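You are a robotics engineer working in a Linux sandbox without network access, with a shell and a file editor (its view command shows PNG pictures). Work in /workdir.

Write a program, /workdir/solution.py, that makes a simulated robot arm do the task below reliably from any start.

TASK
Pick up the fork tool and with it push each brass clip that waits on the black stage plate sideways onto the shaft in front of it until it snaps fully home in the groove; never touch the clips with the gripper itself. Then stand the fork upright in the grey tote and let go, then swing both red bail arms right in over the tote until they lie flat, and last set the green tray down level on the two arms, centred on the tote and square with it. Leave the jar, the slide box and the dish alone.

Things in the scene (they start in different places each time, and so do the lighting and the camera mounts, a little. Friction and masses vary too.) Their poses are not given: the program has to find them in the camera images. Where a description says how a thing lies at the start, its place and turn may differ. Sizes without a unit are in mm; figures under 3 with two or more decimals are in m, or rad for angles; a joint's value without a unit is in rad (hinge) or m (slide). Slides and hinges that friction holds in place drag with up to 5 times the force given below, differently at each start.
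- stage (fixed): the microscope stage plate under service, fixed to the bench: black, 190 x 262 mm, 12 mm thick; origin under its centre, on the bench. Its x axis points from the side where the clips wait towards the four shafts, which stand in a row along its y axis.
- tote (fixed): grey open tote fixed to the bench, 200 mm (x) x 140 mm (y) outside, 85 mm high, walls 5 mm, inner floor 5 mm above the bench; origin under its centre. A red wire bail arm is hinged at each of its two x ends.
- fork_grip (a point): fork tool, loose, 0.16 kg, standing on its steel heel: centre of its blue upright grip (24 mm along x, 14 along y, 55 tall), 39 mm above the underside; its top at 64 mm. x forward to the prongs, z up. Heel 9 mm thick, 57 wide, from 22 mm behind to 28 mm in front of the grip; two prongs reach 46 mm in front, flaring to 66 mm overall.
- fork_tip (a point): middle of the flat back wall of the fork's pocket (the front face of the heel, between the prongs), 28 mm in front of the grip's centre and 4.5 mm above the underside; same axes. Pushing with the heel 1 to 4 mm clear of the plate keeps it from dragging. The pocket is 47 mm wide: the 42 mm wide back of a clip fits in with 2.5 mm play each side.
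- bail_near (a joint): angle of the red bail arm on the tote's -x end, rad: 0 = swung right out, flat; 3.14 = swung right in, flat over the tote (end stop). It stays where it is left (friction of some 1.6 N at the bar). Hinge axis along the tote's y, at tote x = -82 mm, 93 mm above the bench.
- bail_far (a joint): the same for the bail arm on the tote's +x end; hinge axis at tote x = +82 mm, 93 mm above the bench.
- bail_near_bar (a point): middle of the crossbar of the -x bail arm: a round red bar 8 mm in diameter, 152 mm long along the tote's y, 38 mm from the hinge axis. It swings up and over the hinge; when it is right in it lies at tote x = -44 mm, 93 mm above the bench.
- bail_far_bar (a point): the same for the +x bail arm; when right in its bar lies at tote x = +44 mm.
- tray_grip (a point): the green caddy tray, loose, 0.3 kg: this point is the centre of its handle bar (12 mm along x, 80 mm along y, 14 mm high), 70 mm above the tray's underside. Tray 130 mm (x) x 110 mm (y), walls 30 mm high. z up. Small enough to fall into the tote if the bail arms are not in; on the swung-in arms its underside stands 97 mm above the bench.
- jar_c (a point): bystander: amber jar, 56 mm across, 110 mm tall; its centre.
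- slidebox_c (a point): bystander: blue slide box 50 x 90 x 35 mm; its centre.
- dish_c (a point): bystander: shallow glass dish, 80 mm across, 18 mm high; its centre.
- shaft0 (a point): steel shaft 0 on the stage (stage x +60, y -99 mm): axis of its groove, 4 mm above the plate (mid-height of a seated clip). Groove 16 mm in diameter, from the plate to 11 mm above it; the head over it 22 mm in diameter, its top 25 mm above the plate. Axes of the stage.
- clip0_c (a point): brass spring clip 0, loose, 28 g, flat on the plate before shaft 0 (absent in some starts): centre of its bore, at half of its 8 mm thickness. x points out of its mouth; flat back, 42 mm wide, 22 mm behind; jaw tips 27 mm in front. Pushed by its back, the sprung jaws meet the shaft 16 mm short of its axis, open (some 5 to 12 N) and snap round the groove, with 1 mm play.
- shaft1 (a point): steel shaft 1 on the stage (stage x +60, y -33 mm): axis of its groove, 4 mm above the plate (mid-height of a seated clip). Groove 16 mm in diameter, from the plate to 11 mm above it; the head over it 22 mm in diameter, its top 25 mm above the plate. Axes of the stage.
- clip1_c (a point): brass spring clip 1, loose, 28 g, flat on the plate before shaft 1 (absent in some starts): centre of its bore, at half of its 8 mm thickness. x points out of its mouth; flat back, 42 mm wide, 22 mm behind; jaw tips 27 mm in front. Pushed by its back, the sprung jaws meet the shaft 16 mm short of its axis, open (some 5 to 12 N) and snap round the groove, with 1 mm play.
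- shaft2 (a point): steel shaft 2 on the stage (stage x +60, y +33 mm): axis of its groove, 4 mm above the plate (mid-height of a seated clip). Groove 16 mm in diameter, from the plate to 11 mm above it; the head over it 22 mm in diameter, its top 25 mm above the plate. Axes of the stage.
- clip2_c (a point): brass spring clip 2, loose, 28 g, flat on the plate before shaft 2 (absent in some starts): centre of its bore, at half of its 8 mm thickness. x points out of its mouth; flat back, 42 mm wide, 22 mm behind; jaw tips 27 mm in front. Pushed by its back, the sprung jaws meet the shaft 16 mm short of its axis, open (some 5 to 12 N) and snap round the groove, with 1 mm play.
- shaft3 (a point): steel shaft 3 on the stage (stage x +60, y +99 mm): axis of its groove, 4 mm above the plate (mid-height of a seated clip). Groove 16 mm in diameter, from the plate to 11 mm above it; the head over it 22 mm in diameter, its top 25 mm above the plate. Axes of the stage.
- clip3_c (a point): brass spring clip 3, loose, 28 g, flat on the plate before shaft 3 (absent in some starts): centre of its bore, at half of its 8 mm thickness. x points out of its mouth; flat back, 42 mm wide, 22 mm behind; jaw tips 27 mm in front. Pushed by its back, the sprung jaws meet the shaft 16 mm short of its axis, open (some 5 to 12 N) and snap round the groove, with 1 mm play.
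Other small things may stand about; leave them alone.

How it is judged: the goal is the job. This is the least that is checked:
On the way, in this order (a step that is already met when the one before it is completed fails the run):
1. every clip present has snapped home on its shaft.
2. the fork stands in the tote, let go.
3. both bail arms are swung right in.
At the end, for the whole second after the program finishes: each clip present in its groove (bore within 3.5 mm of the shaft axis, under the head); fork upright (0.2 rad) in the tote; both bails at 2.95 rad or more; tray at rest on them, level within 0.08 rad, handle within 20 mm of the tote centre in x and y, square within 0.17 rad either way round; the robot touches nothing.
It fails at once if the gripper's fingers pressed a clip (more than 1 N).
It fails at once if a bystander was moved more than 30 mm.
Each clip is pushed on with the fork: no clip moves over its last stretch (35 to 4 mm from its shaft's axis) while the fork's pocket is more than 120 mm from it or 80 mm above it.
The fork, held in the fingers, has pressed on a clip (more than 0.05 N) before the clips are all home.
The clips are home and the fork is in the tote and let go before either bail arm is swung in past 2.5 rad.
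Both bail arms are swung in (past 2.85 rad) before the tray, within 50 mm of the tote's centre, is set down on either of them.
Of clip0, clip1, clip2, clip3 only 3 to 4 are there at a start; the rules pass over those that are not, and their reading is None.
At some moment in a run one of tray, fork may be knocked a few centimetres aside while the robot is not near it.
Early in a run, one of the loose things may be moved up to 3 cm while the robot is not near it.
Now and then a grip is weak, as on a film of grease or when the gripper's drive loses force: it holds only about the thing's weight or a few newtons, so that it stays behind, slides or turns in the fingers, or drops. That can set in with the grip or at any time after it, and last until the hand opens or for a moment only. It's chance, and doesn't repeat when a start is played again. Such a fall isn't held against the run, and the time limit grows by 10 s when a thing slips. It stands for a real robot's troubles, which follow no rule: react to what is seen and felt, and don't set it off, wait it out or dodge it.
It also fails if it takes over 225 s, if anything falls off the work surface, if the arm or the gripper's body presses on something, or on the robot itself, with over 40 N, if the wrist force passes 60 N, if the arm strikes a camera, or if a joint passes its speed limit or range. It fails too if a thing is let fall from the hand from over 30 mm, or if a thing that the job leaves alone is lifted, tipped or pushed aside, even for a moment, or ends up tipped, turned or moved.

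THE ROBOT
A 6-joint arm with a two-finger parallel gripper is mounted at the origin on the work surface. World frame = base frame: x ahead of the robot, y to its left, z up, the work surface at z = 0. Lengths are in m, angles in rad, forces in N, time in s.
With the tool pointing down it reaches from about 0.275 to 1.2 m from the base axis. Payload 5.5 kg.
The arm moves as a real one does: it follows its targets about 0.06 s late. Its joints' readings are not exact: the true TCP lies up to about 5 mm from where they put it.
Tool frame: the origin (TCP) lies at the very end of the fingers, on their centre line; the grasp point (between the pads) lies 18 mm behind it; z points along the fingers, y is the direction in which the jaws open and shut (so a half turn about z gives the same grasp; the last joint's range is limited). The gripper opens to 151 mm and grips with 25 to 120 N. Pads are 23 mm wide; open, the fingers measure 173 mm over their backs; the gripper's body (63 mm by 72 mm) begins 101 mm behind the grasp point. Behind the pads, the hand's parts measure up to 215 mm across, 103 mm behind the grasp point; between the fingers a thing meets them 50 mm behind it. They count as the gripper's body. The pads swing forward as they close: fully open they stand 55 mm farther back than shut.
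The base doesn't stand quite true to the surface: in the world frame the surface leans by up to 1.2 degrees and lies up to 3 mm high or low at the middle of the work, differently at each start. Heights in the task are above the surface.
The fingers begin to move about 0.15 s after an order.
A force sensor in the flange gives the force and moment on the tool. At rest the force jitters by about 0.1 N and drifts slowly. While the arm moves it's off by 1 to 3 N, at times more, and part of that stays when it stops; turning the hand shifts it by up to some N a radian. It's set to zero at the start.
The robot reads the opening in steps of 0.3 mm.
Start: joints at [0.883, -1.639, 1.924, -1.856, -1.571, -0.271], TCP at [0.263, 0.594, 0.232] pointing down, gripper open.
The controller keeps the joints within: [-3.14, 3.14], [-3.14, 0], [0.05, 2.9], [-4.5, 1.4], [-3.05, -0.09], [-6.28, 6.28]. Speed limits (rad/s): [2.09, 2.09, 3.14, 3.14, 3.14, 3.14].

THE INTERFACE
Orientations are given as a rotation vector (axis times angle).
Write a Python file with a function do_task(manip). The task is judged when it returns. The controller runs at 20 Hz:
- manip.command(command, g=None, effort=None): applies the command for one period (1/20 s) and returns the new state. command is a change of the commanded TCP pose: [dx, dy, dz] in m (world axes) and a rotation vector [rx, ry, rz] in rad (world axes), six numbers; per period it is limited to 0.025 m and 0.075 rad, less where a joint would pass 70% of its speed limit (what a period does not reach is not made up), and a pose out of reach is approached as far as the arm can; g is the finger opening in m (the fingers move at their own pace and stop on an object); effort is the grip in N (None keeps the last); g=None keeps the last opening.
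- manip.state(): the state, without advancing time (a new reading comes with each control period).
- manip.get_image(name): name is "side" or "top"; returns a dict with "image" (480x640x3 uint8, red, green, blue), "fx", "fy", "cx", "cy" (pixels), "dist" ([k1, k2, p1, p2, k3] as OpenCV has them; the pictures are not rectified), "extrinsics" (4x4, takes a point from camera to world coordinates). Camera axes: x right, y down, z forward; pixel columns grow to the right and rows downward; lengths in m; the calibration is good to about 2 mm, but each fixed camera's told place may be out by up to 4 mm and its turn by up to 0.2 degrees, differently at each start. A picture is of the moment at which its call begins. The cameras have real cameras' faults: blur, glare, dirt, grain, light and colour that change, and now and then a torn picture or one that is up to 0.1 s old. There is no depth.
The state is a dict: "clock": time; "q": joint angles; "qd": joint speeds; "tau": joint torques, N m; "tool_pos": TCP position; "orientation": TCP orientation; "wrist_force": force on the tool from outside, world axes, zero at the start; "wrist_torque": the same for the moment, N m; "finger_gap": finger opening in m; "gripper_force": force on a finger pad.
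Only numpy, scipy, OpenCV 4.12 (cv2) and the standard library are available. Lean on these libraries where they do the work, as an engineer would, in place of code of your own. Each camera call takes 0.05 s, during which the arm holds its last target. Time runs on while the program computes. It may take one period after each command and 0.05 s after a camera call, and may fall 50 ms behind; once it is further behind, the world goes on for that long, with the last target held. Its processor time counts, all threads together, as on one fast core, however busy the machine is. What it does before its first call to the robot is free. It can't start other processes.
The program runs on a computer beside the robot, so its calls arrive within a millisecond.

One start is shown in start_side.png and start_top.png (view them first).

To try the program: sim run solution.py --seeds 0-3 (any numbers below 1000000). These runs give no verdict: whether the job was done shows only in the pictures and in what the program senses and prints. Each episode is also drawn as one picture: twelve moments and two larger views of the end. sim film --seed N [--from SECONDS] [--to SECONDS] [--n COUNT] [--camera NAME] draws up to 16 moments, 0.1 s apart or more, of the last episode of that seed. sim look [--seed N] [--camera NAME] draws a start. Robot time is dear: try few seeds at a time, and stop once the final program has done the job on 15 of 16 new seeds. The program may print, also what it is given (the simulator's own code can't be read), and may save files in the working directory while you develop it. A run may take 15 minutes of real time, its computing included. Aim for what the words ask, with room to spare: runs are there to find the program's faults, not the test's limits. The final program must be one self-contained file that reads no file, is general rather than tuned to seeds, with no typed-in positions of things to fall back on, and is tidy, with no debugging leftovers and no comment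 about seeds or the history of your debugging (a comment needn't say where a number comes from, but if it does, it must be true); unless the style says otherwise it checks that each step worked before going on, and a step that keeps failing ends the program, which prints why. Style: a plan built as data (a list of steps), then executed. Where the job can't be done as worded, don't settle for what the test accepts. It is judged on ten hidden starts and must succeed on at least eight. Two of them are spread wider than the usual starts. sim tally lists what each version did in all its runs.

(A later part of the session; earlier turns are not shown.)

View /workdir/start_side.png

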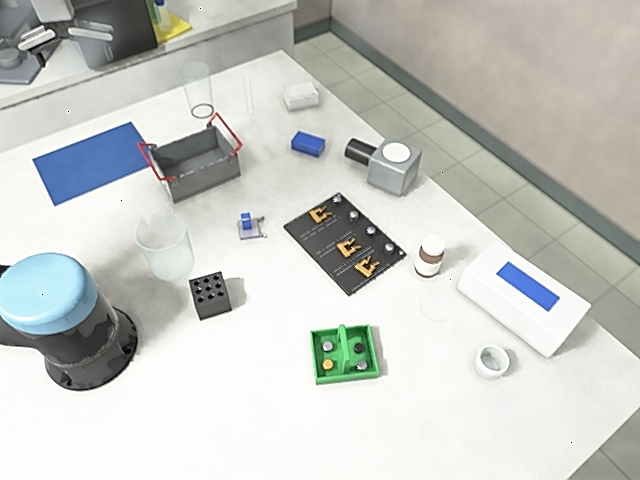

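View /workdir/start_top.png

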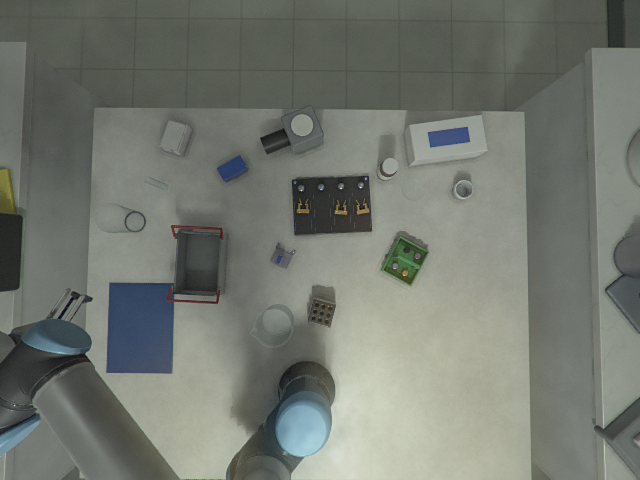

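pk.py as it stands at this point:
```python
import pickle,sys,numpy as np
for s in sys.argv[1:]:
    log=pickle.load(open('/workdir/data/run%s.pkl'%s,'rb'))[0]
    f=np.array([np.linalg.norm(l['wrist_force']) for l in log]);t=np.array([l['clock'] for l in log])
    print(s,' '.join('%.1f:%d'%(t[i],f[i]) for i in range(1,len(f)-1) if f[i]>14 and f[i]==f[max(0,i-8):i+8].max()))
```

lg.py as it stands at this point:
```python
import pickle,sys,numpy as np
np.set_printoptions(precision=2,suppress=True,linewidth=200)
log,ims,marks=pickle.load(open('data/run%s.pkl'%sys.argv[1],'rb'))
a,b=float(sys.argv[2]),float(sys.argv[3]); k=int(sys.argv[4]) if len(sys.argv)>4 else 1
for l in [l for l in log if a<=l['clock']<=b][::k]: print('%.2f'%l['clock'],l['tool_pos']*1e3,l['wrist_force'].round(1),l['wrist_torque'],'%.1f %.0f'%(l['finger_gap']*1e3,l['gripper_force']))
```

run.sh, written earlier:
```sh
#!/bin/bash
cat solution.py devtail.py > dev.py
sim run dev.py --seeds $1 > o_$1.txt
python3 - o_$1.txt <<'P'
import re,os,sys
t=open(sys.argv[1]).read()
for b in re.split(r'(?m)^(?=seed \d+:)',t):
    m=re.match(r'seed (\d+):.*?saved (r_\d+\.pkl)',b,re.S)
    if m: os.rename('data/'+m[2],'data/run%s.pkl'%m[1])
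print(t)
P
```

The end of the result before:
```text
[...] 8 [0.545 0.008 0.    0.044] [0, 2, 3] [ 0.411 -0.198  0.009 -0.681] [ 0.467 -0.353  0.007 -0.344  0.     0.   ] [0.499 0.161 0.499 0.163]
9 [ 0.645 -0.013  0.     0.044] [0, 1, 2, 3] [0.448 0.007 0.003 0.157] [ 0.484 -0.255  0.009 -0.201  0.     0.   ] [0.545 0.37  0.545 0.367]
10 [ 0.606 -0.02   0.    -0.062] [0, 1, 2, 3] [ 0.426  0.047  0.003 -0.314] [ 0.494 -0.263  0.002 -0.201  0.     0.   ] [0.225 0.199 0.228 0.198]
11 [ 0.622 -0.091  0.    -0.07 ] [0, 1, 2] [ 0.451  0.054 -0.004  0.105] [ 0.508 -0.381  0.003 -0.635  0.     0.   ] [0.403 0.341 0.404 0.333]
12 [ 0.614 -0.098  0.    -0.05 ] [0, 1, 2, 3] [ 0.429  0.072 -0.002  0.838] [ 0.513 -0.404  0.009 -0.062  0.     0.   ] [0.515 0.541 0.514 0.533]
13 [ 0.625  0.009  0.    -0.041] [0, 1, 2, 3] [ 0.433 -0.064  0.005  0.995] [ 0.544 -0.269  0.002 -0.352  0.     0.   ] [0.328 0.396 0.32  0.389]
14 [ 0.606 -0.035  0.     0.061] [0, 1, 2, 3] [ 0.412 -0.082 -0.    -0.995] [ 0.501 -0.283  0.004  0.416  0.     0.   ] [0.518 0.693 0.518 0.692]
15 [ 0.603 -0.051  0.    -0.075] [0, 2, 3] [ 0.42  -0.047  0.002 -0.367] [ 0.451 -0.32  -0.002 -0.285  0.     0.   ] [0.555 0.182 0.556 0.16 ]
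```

```bash
cd /workdir; time ./run.sh 0-3; python3 pk.py 0 1 2 3
```

```text
seed 0: ran (138.12 s, 2.12 s of it while the program computed)
  peaks (forces smoothed over 0.04 s; joint_speed as a share of its limit): {'wrist_N': 31.49, 'joint_speed': 0.53}
  printed:
       0.2 s  survey the bench: clips [1, 2, 3], bails at 0.55 and 0.36 rad
       9.4 s  pick up the fork: taken at (454.2, -62.1, 3.6) mm, 1 mm from where it was first seen
      18.5 s  feel the stage FAILED: the fork did not feel the shaft; resuming at 'pick up the fork'
      35.9 s  pick up the fork: taken at (582.7, -79.4, 16.8) mm, 0 mm from where it was first seen
      48.1 s  feel the stage: felt (3.4, 0.3) mm from where it was seen
      57.8 s  seat clip 3: stop felt +1.1 mm from where it should be, clip seen (1.5, 2.7) mm from the shaft
      68.0 s  seat clip 2: stop felt +1.7 mm from where it should be, clip seen (1.3, 2.3) mm from the shaft
      78.2 s  seat clip 1: stop felt +2.0 mm from where it should be, clip seen (1.1, 1.9) mm from the shaft
      82.1 s  check the clips: clips [1, 2, 3] are seen home
      90.0 s  stand the fork in the tote: floor felt: True, fork seen standing: True
     102.2 s  swing the near bail in: from 0.55 rad to its stop, with at most 32 N on the way
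     113.7 s  swing the far bail in: from 0.36 rad to its stop, with at most 14 N on the way
     115.5 s  check the bails: seen at 3.15 and 3.14 rad
     125.2 s  pick up the tray: taken at (336.5, -389.6, 0.9) mm, 2 mm from where it was first seen
     133.4 s  set the tray on the bails: bails felt +2.9 mm from their height
     135.6 s  check the tray: (0.2, 0.6, -3.2) mm from its place, turned -0.00 rad, tilted 0.00 rad
     135.6 s  the job is done
    saved r_1799220207284530054.pkl
seed 1: ran (113.42 s, 1.97 s of it while the program computed)
  peaks (forces smoothed over 0.04 s; joint_speed as a share of its limit): {'wrist_N': 33.69, 'joint_speed': 0.4}
  printed:
    /workdir/dev.py:287: RuntimeWarning: invalid value encountered in power
      index = np.unravel_index(np.argmax(score * brass ** 0.25), score.shape)
       0.2 s  survey the bench FAILED: only 0 clips are seen; resuming at 'survey the bench'
       1.1 s  survey the bench: clips [0, 1, 2], bails at 0.50 and 0.08 rad
       9.7 s  pick up the fork: taken at (425.8, 89.9, 3.2) mm, 1 mm from where it was first seen
      22.8 s  feel the stage: felt (3.4, -1.1) mm from where it was seen
      32.5 s  seat clip 2: stop felt +1.2 mm from where it should be, clip seen (-1.0, 2.3) mm from the shaft
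      42.7 s  seat clip 1: stop felt +1.4 mm from where it should be, clip seen (-0.4, 0.1) mm from the shaft
      52.9 s  seat clip 0: stop felt +1.4 mm from where it should be, clip seen (-0.5, 1.6) mm from the shaft
      57.0 s  check the clips: clips [0, 1, 2] are seen home
      65.3 s  stand the fork in the tote: floor felt: True, fork seen standing: True
      77.7 s  swing the near bail in: from 0.50 rad to its stop, with at most 36 N on the way
      89.1 s  swing the far bail in: from 0.08 rad to its stop, with at most 21 N on the way
      90.9 s  check the bails: seen at 3.08 and 3.16 rad
     100.7 s  pick up the tray: taken at (517.6, -391.1, 4.5) mm, 1 mm from where it was first seen
     109.1 s  set the tray on the bails: bails felt +2.5 mm from their height
     111.1 s  check the tray: (-0.2, -5.1, -1.6) mm from its place, turned 0.01 rad, tilted 0.00 rad
     111.1 s  the job is done
    saved r_1799220145239767051.pkl
seed 2: ran (123.63 s, 1.78 s of it while the program computed)
  peaks (forces smoothed over 0.04 s; joint_speed as a share of its limit): {'wrist_N': 35.44, 'joint_speed': 0.43}
  printed:
       0.2 s  survey the bench: clips [0, 1, 2, 3], bails at 0.18 and 0.65 rad
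       8.8 s  pick up the fork: taken at (447.9, 113.9, 2.2) mm, 1 mm from where it was first seen
      22.0 s  feel the stage: felt (-1.6, 0.1) mm from where it was seen
      32.0 s  seat clip 3: stop felt +1.3 mm from where it should be, clip seen (2.2, 2.7) mm from the shaft
      42.4 s  seat clip 2: stop felt +1.5 mm from where it should be, clip seen (1.9, 2.1) mm from the shaft
      52.8 s  seat clip 1: stop felt +1.8 mm from where it should be, clip seen (1.3, 1.8) mm from the shaft
      63.1 s  seat clip 0: stop felt +2.1 mm from where it should be, clip seen (1.5, 1.3) mm from the shaft
      68.1 s  check the clips: clips [0, 1, 2, 3] are seen home
      76.1 s  stand the fork in the tote: floor felt: True, fork seen standing: True
      87.8 s  swing the near bail in: from 0.18 rad to its stop, with at most 36 N on the way
      99.0 s  swing the far bail in: from 0.65 rad to its stop, with at most 22 N on the way
     100.7 s  check the bails: seen at 3.20 and 3.19 rad
     110.9 s  pick up the tray: taken at (502.8, -416.6, -1.2) mm, 1 mm from where it was first seen
     119.8 s  set the tray on the bails: bails felt +5.2 mm from their height
     121.2 s  check the tray: (-0.2, -2.0, -1.1) mm from its place, turned 0.01 rad, tilted 0.00 rad
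     121.2 s  the job is done
    saved r_1799220137478070256.pkl
seed 3: ran (134.98 s, 2.33 s of it while the program computed)
  peaks (forces smoothed over 0.04 s; joint_speed as a share of its limit): {'wrist_N': 33.13, 'joint_speed': 0.44}
  printed:
       0.2 s  survey the bench: clips [0, 1, 2, 3], bails at 0.13 and 0.57 rad
       8.9 s  pick up the fork FAILED: the fork has left the fingers; resuming at 'pick up the fork'
      21.8 s  pick up the fork: taken at (419.0, -2.0, 0.6) mm, 5 mm from where it was first seen
      34.3 s  feel the stage: felt (-2.6, 5.0) mm from where it was seen
      44.5 s  seat clip 3: stop felt +1.4 mm from where it should be, clip seen (2.2, 2.8) mm from the shaft
      55.0 s  seat clip 2: stop felt +1.7 mm from where it should be, clip seen (2.3, 2.4) mm from the shaft
      65.6 s  seat clip 1: stop felt +2.1 mm from where it should be, clip seen (1.9, 1.1) mm from the shaft
      76.3 s  seat clip 0: stop felt +2.4 mm from where it should be, clip seen (2.5, 3.1) mm from the shaft
      80.4 s  check the clips: clips [0, 1, 2, 3] are seen home
      88.2 s  stand the fork in the tote: floor felt: True, fork seen standing: True
     100.6 s  swing the near bail in: from 0.13 rad to its stop, with at most 26 N on the way
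     112.1 s  swing the far bail in: from 0.57 rad to its stop, with at most 21 N on the way
     113.8 s  check the bails: seen at 3.20 and 3.17 rad
     123.1 s  pick up the tray: taken at (511.9, -253.0, 2.0) mm, 1 mm from where it was first seen
     130.8 s  set the tray on the bails: bails felt +7.1 mm from their height
     132.5 s  check the tray: (0.7, -0.2, -0.9) mm from its place, turned 0.01 rad, tilted 0.00 rad
     132.5 s  the job is done
    saved r_1799220198093615106.pkl
seed 0 drawn, picture: /workdir/pics/film_23_0.png
seed 1 drawn, picture: /workdir/pics/film_23_1.png
seed 2 drawn, picture: /workdir/pics/film_23_2.png
seed 3 drawn, picture: /workdir/pics/film_23_3.png
4 run

0 5.9:14 8.2:14 23.9:14 25.2:15 34.9:16 45.5:15 49.0:14 80.0:14 96.5:22 97.4:17 97.9:35 98.8:16 101.0:31 110.5:14 112.6:35
1 14.9:19 30.8:17 41.0:17 51.2:17 71.9:15 73.3:35 76.5:31 88.0:35
2 30.3:14 72.8:17 82.2:15 83.1:14 84.3:35 85.2:14 86.7:32 95.1:17 95.7:18 97.9:35
3 96.6:26 99.4:25 107.9:15 110.9:33

real	6m48.397s
user	0m0.089s
sys	0m0.033s
```

View /workdir/pics/film_23_0.png

```bash
cd /workdir; python3 lg.py 0 5.5 9.4 4; echo;  python3 lg.py 0 14.0 26.6 4; echo;  python3 lg.py 3 7.0 9.5 2; echo; python3 lg.py 2 81.8 87 2; sim film --seed 0 --from 14 --to 29 --n 12 --camera side
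```

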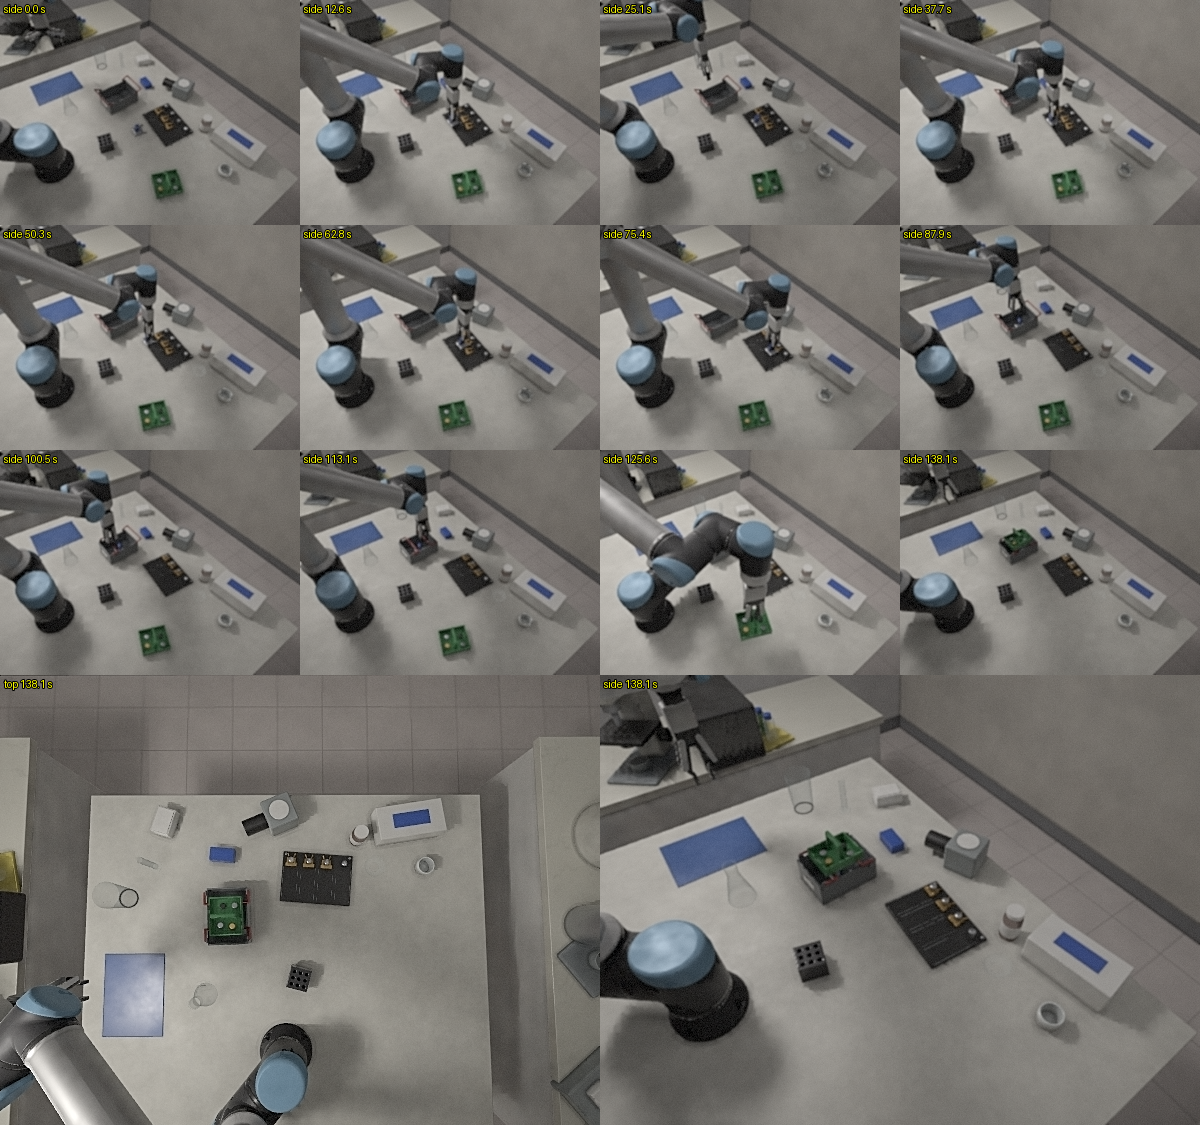

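```text
5.65 [454.28 -62.11 143.49] [ 7.7 -9.2  1. ] [-0.32 -0.31 -0.1 ] 41.1 0
5.85 [454.54 -62.25 129.11] [ 8.8 -9.6  0.9] [-0.3  -0.33 -0.12] 41.1 0
6.05 [454.19 -62.06  99.11] [ 8.1 -9.3 -0.2] [-0.29 -0.29 -0.11] 41.1 0
6.25 [453.88 -61.9   83.45] [ 8.1 -9.7 -0.6] [-0.31 -0.3  -0.11] 41.1 0
6.45 [454.32 -62.13  79.95] [ 8.3 -9.1  0.5] [-0.3  -0.32 -0.11] 41.1 0
6.65 [454.32 -62.13  69.89] [ 8.9 -9.5  0.2] [-0.31 -0.32 -0.11] 41.1 0
6.85 [454.27 -62.11  55.72] [ 9.3 -9.4  0.8] [-0.3  -0.3  -0.11] 41.1 0
7.05 [454.22 -62.08  41.03] [  8.2 -10.2   0.6] [-0.32 -0.3  -0.12] 41.1 0
7.25 [454.16 -62.05  29.46] [ 8.4 -9.2 -1.3] [-0.32 -0.32 -0.11] 41.1 0
7.45 [454.13 -62.04  23.88] [ 8.7 -9.7 -0.3] [-0.33 -0.31 -0.12] 41.1 0
7.65 [454.23 -62.08  23.6 ] [ 8.9 -9.7  0. ] [-0.32 -0.32 -0.11] 37.3 0
7.85 [454.24 -62.09  23.62] [ 8.9 -9.6 -0.3] [-0.33 -0.33 -0.11] 25.3 0
8.05 [454.46 -62.15  23.8 ] [ 7.8 -7.2  8. ] [ 0.66  0.3  -0.1 ] 13.6 15
8.25 [454.56 -62.24  23.89] [ 9.6 -9.9  2.6] [-0.37 -0.61 -0.13] 13.1 26
8.45 [454.54 -62.26  23.87] [ 9.4 -9.4  3.1] [-0.34 -0.52 -0.12] 12.8 35
8.65 [454.17 -62.05  24.31] [  8.4 -10.3  -3.3] [-0.33 -0.24 -0.11] 12.8 34
8.85 [453.89 -61.9   36.14] [ 7.5 -8.8 -3.8] [-0.28 -0.29 -0.12] 12.8 34
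9.05 [454.1  -62.    57.17] [  7.2 -10.4  -2.4] [-0.3  -0.27 -0.11] 12.8 34
9.25 [454.29 -62.1   73.13] [ 8.2 -9.4 -1.1] [-0.31 -0.31 -0.11] 12.8 34

14.00 [549.2  -74.35  36.78] [ 7.9 -7.8 -1. ] [-0.25 -0.28 -0.1 ] 13.1 33
14.20 [549.45 -74.51  34.71] [ 8.6 -8.6  1.4] [-0.25 -0.44 -0.1 ] 13.1 32
14.40 [549.24 -74.42  37.09] [ 8.5 -9.1 -1.9] [-0.27 -0.3  -0.1 ] 13.1 32
14.60 [549.15 -74.37  39.37] [ 8.2 -8.4 -2.5] [-0.29 -0.29 -0.1 ] 13.1 32
14.80 [549.2  -74.39  44.51] [ 8.2 -8.8 -2.4] [-0.29 -0.3  -0.1 ] 13.1 32
15.00 [549.26 -74.42  48.71] [ 7.9 -8.7 -2.7] [-0.27 -0.31 -0.09] 13.1 32
15.20 [550.58 -74.47  49.35] [ 7.3 -9.  -2.1] [-0.25 -0.18 -0.1 ] 13.1 32
15.40 [560.76 -75.29  49.31] [ 7.2 -8.7 -1.9] [-0.26 -0.19 -0.1 ] 13.1 32
15.60 [579.06 -76.78  49.35] [ 8.4 -9.4 -1.8] [-0.27 -0.25 -0.09] 13.1 32
15.80 [601.2  -78.56  49.35] [ 7.8 -7.8 -2.4] [-0.28 -0.27 -0.09] 13.1 32
16.00 [622.13 -80.25  49.35] [ 7.9 -8.4 -1.2] [-0.27 -0.33 -0.09] 13.1 32
16.20 [637.04 -81.45  49.35] [ 8.4 -9.3 -2.7] [-0.29 -0.37 -0.1 ] 13.1 32
16.40 [642.56 -81.89  49.33] [ 7.1 -8.9 -2. ] [-0.28 -0.32 -0.09] 13.1 32
16.60 [642.99 -81.89  49.31] [ 7.2 -8.6 -1.8] [-0.25 -0.24 -0.09] 13.1 32
16.80 [645.01 -82.06  49.33] [ 7.7 -8.2 -2.2] [-0.27 -0.26 -0.1 ] 13.1 32
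17.00 [647.   -82.22  49.33] [ 7.8 -9.  -2.1] [-0.28 -0.28 -0.09] 13.1 32
17.20 [648.99 -82.38  49.32] [ 7.9 -8.9 -2.1] [-0.27 -0.28 -0.09] 13.1 32
17.40 [650.99 -82.54  49.33] [ 7.3 -9.1 -2.1] [-0.29 -0.28 -0.1 ] 13.1 32
17.60 [652.97 -82.7   49.32] [ 7.  -9.2 -3.4] [-0.3  -0.14 -0.1 ] 13.1 32
17.80 [654.93 -82.85  49.3 ] [ 6.9 -8.  -2.1] [-0.25 -0.1  -0.1 ] 13.1 32
18.00 [656.92 -83.01  49.3 ] [ 7.2 -8.  -1.8] [-0.26 -0.11 -0.09] 13.1 32
18.20 [658.91 -83.16  49.29] [ 7.2 -8.7 -2.6] [-0.26 -0.1  -0.09] 13.1 32
18.40 [660.89 -83.32  49.29] [ 7.6 -8.8 -2.1] [-0.28 -0.09 -0.1 ] 13.1 32
18.60 [662.35 -83.46  49.3 ] [ 7.3 -8.7 -1.3] [-0.27 -0.15 -0.1 ] 13.1 32
18.80 [660.68 -83.33  49.33] [ 8.1 -8.2 -2.3] [-0.28 -0.33 -0.1 ] 13.1 32
19.00 [656.72 -83.01  49.33] [ 8.5 -9.8 -2.3] [-0.29 -0.35 -0.1 ] 13.1 32
19.20 [650.74 -82.53  49.33] [ 8.3 -8.4 -1.7] [-0.25 -0.33 -0.09] 13.1 32
19.40 [643.1  -81.91  49.33] [ 8.3 -9.4 -3.2] [-0.27 -0.33 -0.1 ] 13.1 32
19.60 [634.24 -81.21  49.33] [ 9.6 -7.8 -2.4] [-0.25 -0.35 -0.11] 13.1 32
19.80 [624.67 -80.44  49.34] [ 8.4 -8.  -2.1] [-0.27 -0.34 -0.12] 13.1 32
20.00 [614.96 -79.66  49.34] [ 9.  -8.1 -2.1] [-0.25 -0.32 -0.09] 13.1 32
20.20 [605.69 -78.92  49.36] [ 8.8 -8.9 -1.4] [-0.25 -0.34 -0.1 ] 13.1 32
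20.40 [597.32 -78.25  49.35] [ 8.5 -8.9 -1.7] [-0.28 -0.32 -0.11] 13.1 32
20.60 [590.41 -77.69  49.34] [ 9.5 -8.5 -2. ] [-0.26 -0.33 -0.1 ] 13.1 32
20.80 [585.36 -77.28  49.34] [ 8.5 -8.6 -1.8] [-0.26 -0.3  -0.11] 13.1 32
21.00 [582.43 -77.05  49.34] [ 8.  -8.6 -1.9] [-0.25 -0.3  -0.1 ] 13.1 32
21.20 [581.73 -77.    49.34] [ 8.5 -8.2 -1.9] [-0.25 -0.31 -0.1 ] 13.1 32
21.40 [581.78 -77.02  48.22] [ 8.7 -7.9 -1.6] [-0.25 -0.33 -0.11] 13.1 32
21.60 [581.74 -77.    45.77] [ 8.9 -8.3 -1.9] [-0.26 -0.33 -0.1 ] 13.1 32
21.80 [581.78 -77.02  43.41] [ 8.6 -7.9 -1.1] [-0.24 -0.27 -0.09] 13.1 32
22.00 [581.79 -77.02  41.02] [ 7.7 -8.  -0.3] [-0.24 -0.25 -0.09] 13.1 32
22.20 [581.92 -77.14  39.03] [ 8.5 -9.   1. ] [-0.35 -0.35 -0.1 ] 13.1 33
22.40 [581.7  -76.99  39.54] [ 8.  -8.1  0.2] [-0.28 -0.3  -0.1 ] 19.3 0
22.60 [581.8  -77.04  39.64] [ 8.2 -8.   0. ] [-0.27 -0.29 -0.1 ] 38.1 0
22.80 [581.43 -76.9   43.52] [ 8.2 -7.6 -2.5] [-0.23 -0.27 -0.1 ] 38.1 0
23.00 [581.49 -76.92  72.95] [ 6.4 -8.9 -1.3] [-0.29 -0.28 -0.11] 38.1 0
23.20 [581.79 -77.04 120.28] [ 6.  -7.6  0.1] [-0.26 -0.28 -0.09] 38.1 0
23.40 [582.05 -77.14 165.32] [ 8.4 -8.4  0.9] [-0.28 -0.31 -0.1 ] 38.1 0
23.60 [582.2  -77.21 189.06] [ 9.2 -8.9  0.8] [-0.32 -0.32 -0.11] 38.1 0
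23.80 [580.06 -73.35 190.29] [ 9.2 -9.2 -0.7] [-0.4  -0.34 -0.11] 38.1 0
24.00 [572.3  -57.03 191.23] [  8.1 -10.2  -0.3] [-0.42 -0.36 -0.11] 38.1 0
24.20 [558.63 -28.17 193.04] [ 8.8 -9.5 -0. ] [-0.39 -0.36 -0.1 ] 38.1 0
24.40 [539.55  12.08 195.57] [ 8.2 -9.3 -0.5] [-0.37 -0.33 -0.1 ] 38.1 0
24.60 [515.84  62.1  198.71] [ 8.3 -9.3  1.3] [-0.36 -0.32 -0.09] 38.1 0
24.80 [488.43 119.92 202.34] [ 7.  -9.1  0.2] [-0.33 -0.32 -0.11] 38.1 0
25.00 [458.41 183.22 206.32] [  7.  -10.2  -0.8] [-0.32 -0.33 -0.1 ] 38.1 0
25.20 [426.96 249.51 210.42] [ 8.7 -9.9  1.3] [-0.29 -0.27 -0.11] 38.1 0
25.40 [395.31 316.16 214.67] [ 7.5 -8.2  0.2] [-0.28 -0.28 -0.11] 38.1 0
25.60 [364.73 380.53 218.7 ] [  9.4 -10.5  -1.3] [-0.27 -0.28 -0.1 ] 38.1 0
25.80 [336.45 440.07 222.42] [ 7.  -9.  -1.2] [-0.25 -0.25 -0.11] 38.1 0
26.00 [311.57 492.42 225.67] [ 7.3 -8.5  0.3] [-0.22 -0.26 -0.11] 38.1 0
26.20 [291.11 535.51 228.35] [ 7.2 -9.7 -1.9] [-0.23 -0.22 -0.11] 38.1 0
26.40 [275.85 567.62 230.33] [ 8.7 -9.8  0.2] [-0.21 -0.23 -0.09] 38.1 0
26.60 [266.42 587.47 231.6 ] [ 7.3 -8.5  0.3] [-0.24 -0.23 -0.1 ] 38.1 0

7.00 [421.72   5.81  31.04] [ 0.8 -3.1 -0.1] [-0.02 -0.02 -0.02] 41.1 0
7.10 [421.7    5.82  26.58] [ 0.6 -2.8 -0.6] [-0.02 -0.04 -0.03] 41.1 0
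7.20 [421.68   5.83  23.76] [ 0.5 -2.8 -0.6] [-0.02 -0.03 -0.01] 41.1 0
7.30 [421.69   5.82  22.76] [ 0.6 -2.8 -0.7] [-0.02 -0.02 -0.02] 41.1 0
7.40 [421.76   5.8   22.74] [ 0.4 -2.9 -0.6] [-0.03 -0.01 -0.01] 41.1 0
7.50 [421.79   5.79  22.78] [ 0.5 -2.9 -0.4] [-0.03 -0.03 -0.02] 34.3 0
7.60 [421.8    5.81  22.79] [ 0.3 -3.  -0.2] [-0.   -0.03 -0.02] 28.3 0
7.70 [421.8    5.8   22.79] [ 0.3 -3.2 -0.3] [-0.06 -0.01 -0.02] 22.3 0
7.80 [421.8    5.8   22.79] [ 0.6 -2.8 -0.4] [ 0.13 -0.06 -0.02] 16.3 0
7.90 [422.15   5.69  23.07] [-0.  -2.4  3.9] [ 0.28  0.01 -0.01] 13.1 24
8.00 [422.15   5.69  23.07] [ 0.4 -2.4  4.1] [ 0.29 -0.01 -0.02] 13.1 25
8.10 [422.1    5.68  23.03] [ 1.1 -3.1  1.8] [ 0.03 -0.22 -0.03] 13.1 25
8.20 [421.95   5.73  22.91] [ 0.9 -3.  -0. ] [-0.   -0.17 -0.03] 13.6 10
8.30 [421.91   5.74  22.88] [ 0.8 -3.1  0.1] [-0.01 -0.17 -0.04] 13.6 10
8.40 [421.86   5.77  22.94] [ 0.6 -3.3 -1.5] [ 0.04 -0.1  -0.03] 13.6 9
8.50 [421.54   5.88  24.92] [ 0.1 -3.1 -2.7] [-0.06  0.01 -0.02] 13.6 9
8.60 [421.51   5.89  31.06] [ 0.7 -2.3 -2.2] [-0.03 -0.   -0.01] 13.6 7
8.70 [421.6    5.86  40.35] [ 0.3 -2.5 -1.9] [-0.   -0.01 -0.02] 13.6 8
8.80 [421.7    5.82  51.09] [-0.3 -2.7 -1.7] [-0.09 -0.01 -0.01] 13.1 10
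8.90 [421.83   5.78  61.46] [ 0.5 -3.2 -1.4] [-0.02 -0.02 -0.02] 2.2 0
9.00 [422.08   5.68  69.28] [ 1.6 -3.3  1. ] [-0.03 -0.05 -0.02] 0.0 0
9.10 [422.08   5.67  70.15] [ 0.8 -2.4 -1.1] [-0.02 -0.01 -0.02] 0.0 0
9.20 [421.82   5.78  69.88] [ 0.3 -2.9 -1.5] [-0.01 -0.01 -0.02] 14.4 0
9.30 [421.79   5.79  69.83] [ 0.1 -2.5 -0.6] [-0.   -0.01 -0.03] 30.2 0
9.40 [421.79   5.79  69.82] [ 0.1 -2.8 -0.9] [-0.01 -0.02 -0.02] 38.1 0
9.50 [421.79   5.79  69.82] [ 0.1 -2.8 -0.9] [-0.02 -0.   -0.01] 38.1 0

81.84 [312.54 370.67  86.91] [ 0.4  0.2 -0.5] [ 0.01 -0.01  0.  ] 22.8 0
81.94 [312.54 370.67  86.91] [0.5 0.3 0.2] [ 0.   -0.01  0.01] 20.4 0
82.04 [312.25 370.71  86.84] [-5.2  0.4  4.7] [-0.09  2.12 -0.04] 18.0 3
82.14 [311.31 370.81  86.63] [-10.9   0.8   8. ] [ 0.24  4.52 -0.09] 15.8 6
82.24 [310.19 370.9   86.55] [-13.3   1.3   7.6] [ 0.37  5.2  -0.08] 13.3 7
82.34 [308.92 371.01  86.47] [-12.7   1.7   7.1] [ 0.41  4.91 -0.08] 10.9 6
82.44 [307.73 371.12  86.46] [-13.    0.7   7. ] [ 0.38  4.96 -0.09] 8.4 6
82.54 [306.99 371.2   86.62] [-5.9  0.3  2.9] [ 0.18  2.53 -0.17] 6.5 19
82.64 [306.8  371.21  86.75] [ 0.2  0.7 -2.6] [ 0.37  0.13 -0.17] 6.0 25
82.74 [306.8  371.21  86.75] [ 0.5  0.4 -2.3] [ 0.39  0.18 -0.18] 6.0 25
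82.84 [306.8  371.21  86.75] [ 0.   0.8 -2.1] [ 0.38  0.27 -0.17] 6.0 25
82.94 [306.94 371.08  88.02] [  2.3   4.  -10.6] [ 1.38 -0.88 -0.15] 6.0 25
83.04 [307.63 370.95  91.01] [  1.6   3.9 -13.1] [ 1.65 -0.62 -0.15] 5.7 25
83.14 [308.69 370.8   94.04] [ -1.2   5.8 -12.7] [ 1.63  0.25 -0.16] 5.7 25
83.24 [309.93 370.64  97.  ] [ -2.    5.5 -12.8] [ 1.63  0.79 -0.16] 5.7 25
83.34 [311.39 370.46  99.88] [ -2.7   5.9 -12.4] [ 1.57  1.28 -0.18] 5.7 25
83.44 [313.05 370.27 102.64] [ -4.9   4.9 -11.2] [ 1.5   1.99 -0.18] 5.7 25
83.54 [314.88 370.07 105.29] [ -5.1   5.3 -10.3] [ 1.4   2.31 -0.18] 5.7 25
83.64 [316.9  369.85 107.81] [-7.6  5.4 -9.3] [ 1.29  2.75 -0.18] 5.7 25
83.74 [319.07 369.61 110.17] [-8.2  4.4 -8.9] [ 1.2   2.88 -0.19] 5.7 25
83.84 [321.41 369.36 112.36] [-7.4  3.7 -8.5] [ 1.05  2.98 -0.19] 5.7 25
83.94 [323.9  369.1  114.35] [-8.3  2.8 -6.6] [ 0.88  3.48 -0.2 ] 5.7 25
84.04 [326.52 368.83 116.15] [-9.3  2.2 -6. ] [ 0.71  3.72 -0.19] 5.7 25
84.14 [329.26 368.55 117.76] [-10.    2.3  -4.6] [ 0.55  3.94 -0.19] 5.7 25
84.24 [332.17 368.29 119.07] [-11.7   1.3  -0.5] [ 0.07  4.75 -0.19] 5.7 25
84.34 [335.37 368.1  119.77] [-22.   -7.   27.4] [-3.19  8.77 -0.21] 5.7 29
84.44 [338.62 367.96 119.58] [-10.9  -0.2   8. ] [-0.47  4.13 -0.06] 10.1 5
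84.54 [341.63 367.83 119.  ] [-9.5  0.7  8.8] [ 0.04  3.62 -0.05] 10.1 5
84.64 [344.71 367.57 118.16] [-8.4  0.8  7. ] [ 0.23  3.26 -0.05] 10.1 4
84.74 [347.77 367.26 117.6 ] [-8.3  1.5  5.8] [ 0.25  3.   -0.06] 10.1 4
84.84 [350.85 366.96 117.23] [-7.5  1.6  5.4] [ 0.23  2.8  -0.04] 10.1 4
84.94 [353.86 366.65 116.61] [-6.5  1.4  5.1] [ 0.24  2.62 -0.06] 10.1 3
85.04 [356.8  366.36 115.74] [-6.4  1.4  5.6] [ 0.25  2.5  -0.06] 10.1 3
85.14 [359.65 366.08 114.72] [-9.2  0.9  9.7] [-0.05  3.53 -0.17] 6.0 27
85.24 [362.47 365.81 113.47] [-8.7  0.4 12. ] [-0.32  3.54 -0.19] 6.0 27
85.34 [365.32 365.54 112.02] [-8.7  0.4 11. ] [-0.39  3.28 -0.17] 6.0 27
85.44 [367.98 365.29 110.33] [-7.7 -0.7 11.8] [-0.4   3.05 -0.19] 6.0 27
85.54 [370.31 365.07 108.32] [-9.   0.9 10.7] [ 0.08  3.24 -0.19] 6.0 26
85.64 [372.29 364.87 106.06] [-9.2  2.   8.6] [ 0.41  3.63 -0.17] 6.0 26
85.74 [374.28 364.69 103.77] [-8.6  2.   9.1] [ 0.37  3.4  -0.16] 6.0 26
85.84 [376.14 364.52 101.38] [-8.9  1.6  9.7] [ 0.4   3.34 -0.18] 6.0 26
85.94 [377.75 364.38  98.83] [-7.4  1.2  9.2] [ 0.42  3.3  -0.19] 6.0 26
86.04 [379.12 364.27  96.17] [-8.6  1.9 10.6] [ 0.48  3.27 -0.18] 6.0 26
86.14 [380.21 364.18  93.4 ] [-8.2  2.5 10.8] [ 0.49  3.27 -0.18] 6.0 26
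86.24 [381.01 364.13  90.56] [-8.   3.1 11.5] [ 0.47  3.29 -0.17] 6.0 26
86.34 [381.54 364.1   87.66] [-6.2  2.3 11.8] [ 0.5   3.07 -0.18] 6.0 25
86.44 [381.81 364.09  84.68] [-6.6  1.7 12.5] [ 0.55  3.11 -0.18] 6.0 26
86.54 [381.79 364.14  82.58] [-4.9  1.5 11.5] [ 0.61  2.13 -0.19] 6.0 26
86.64 [381.83 364.19  81.59] [-8.7 -0.3 22. ] [-0.34  3.85 -0.18] 6.0 27
86.74 [382.   364.3   81.38] [-12.8  -4.6  27.5] [-2.05  5.11 -0.2 ] 6.0 28
86.84 [381.9  364.3   81.68] [-5.6 -1.9 10.1] [-1.    2.5  -0.17] 6.0 26
86.94 [381.9  364.26  81.49] [0.6 0.5 0.1] [0. 0. 0.] 12.2 0
picture: /workdir/pics/part_1_0.png
```

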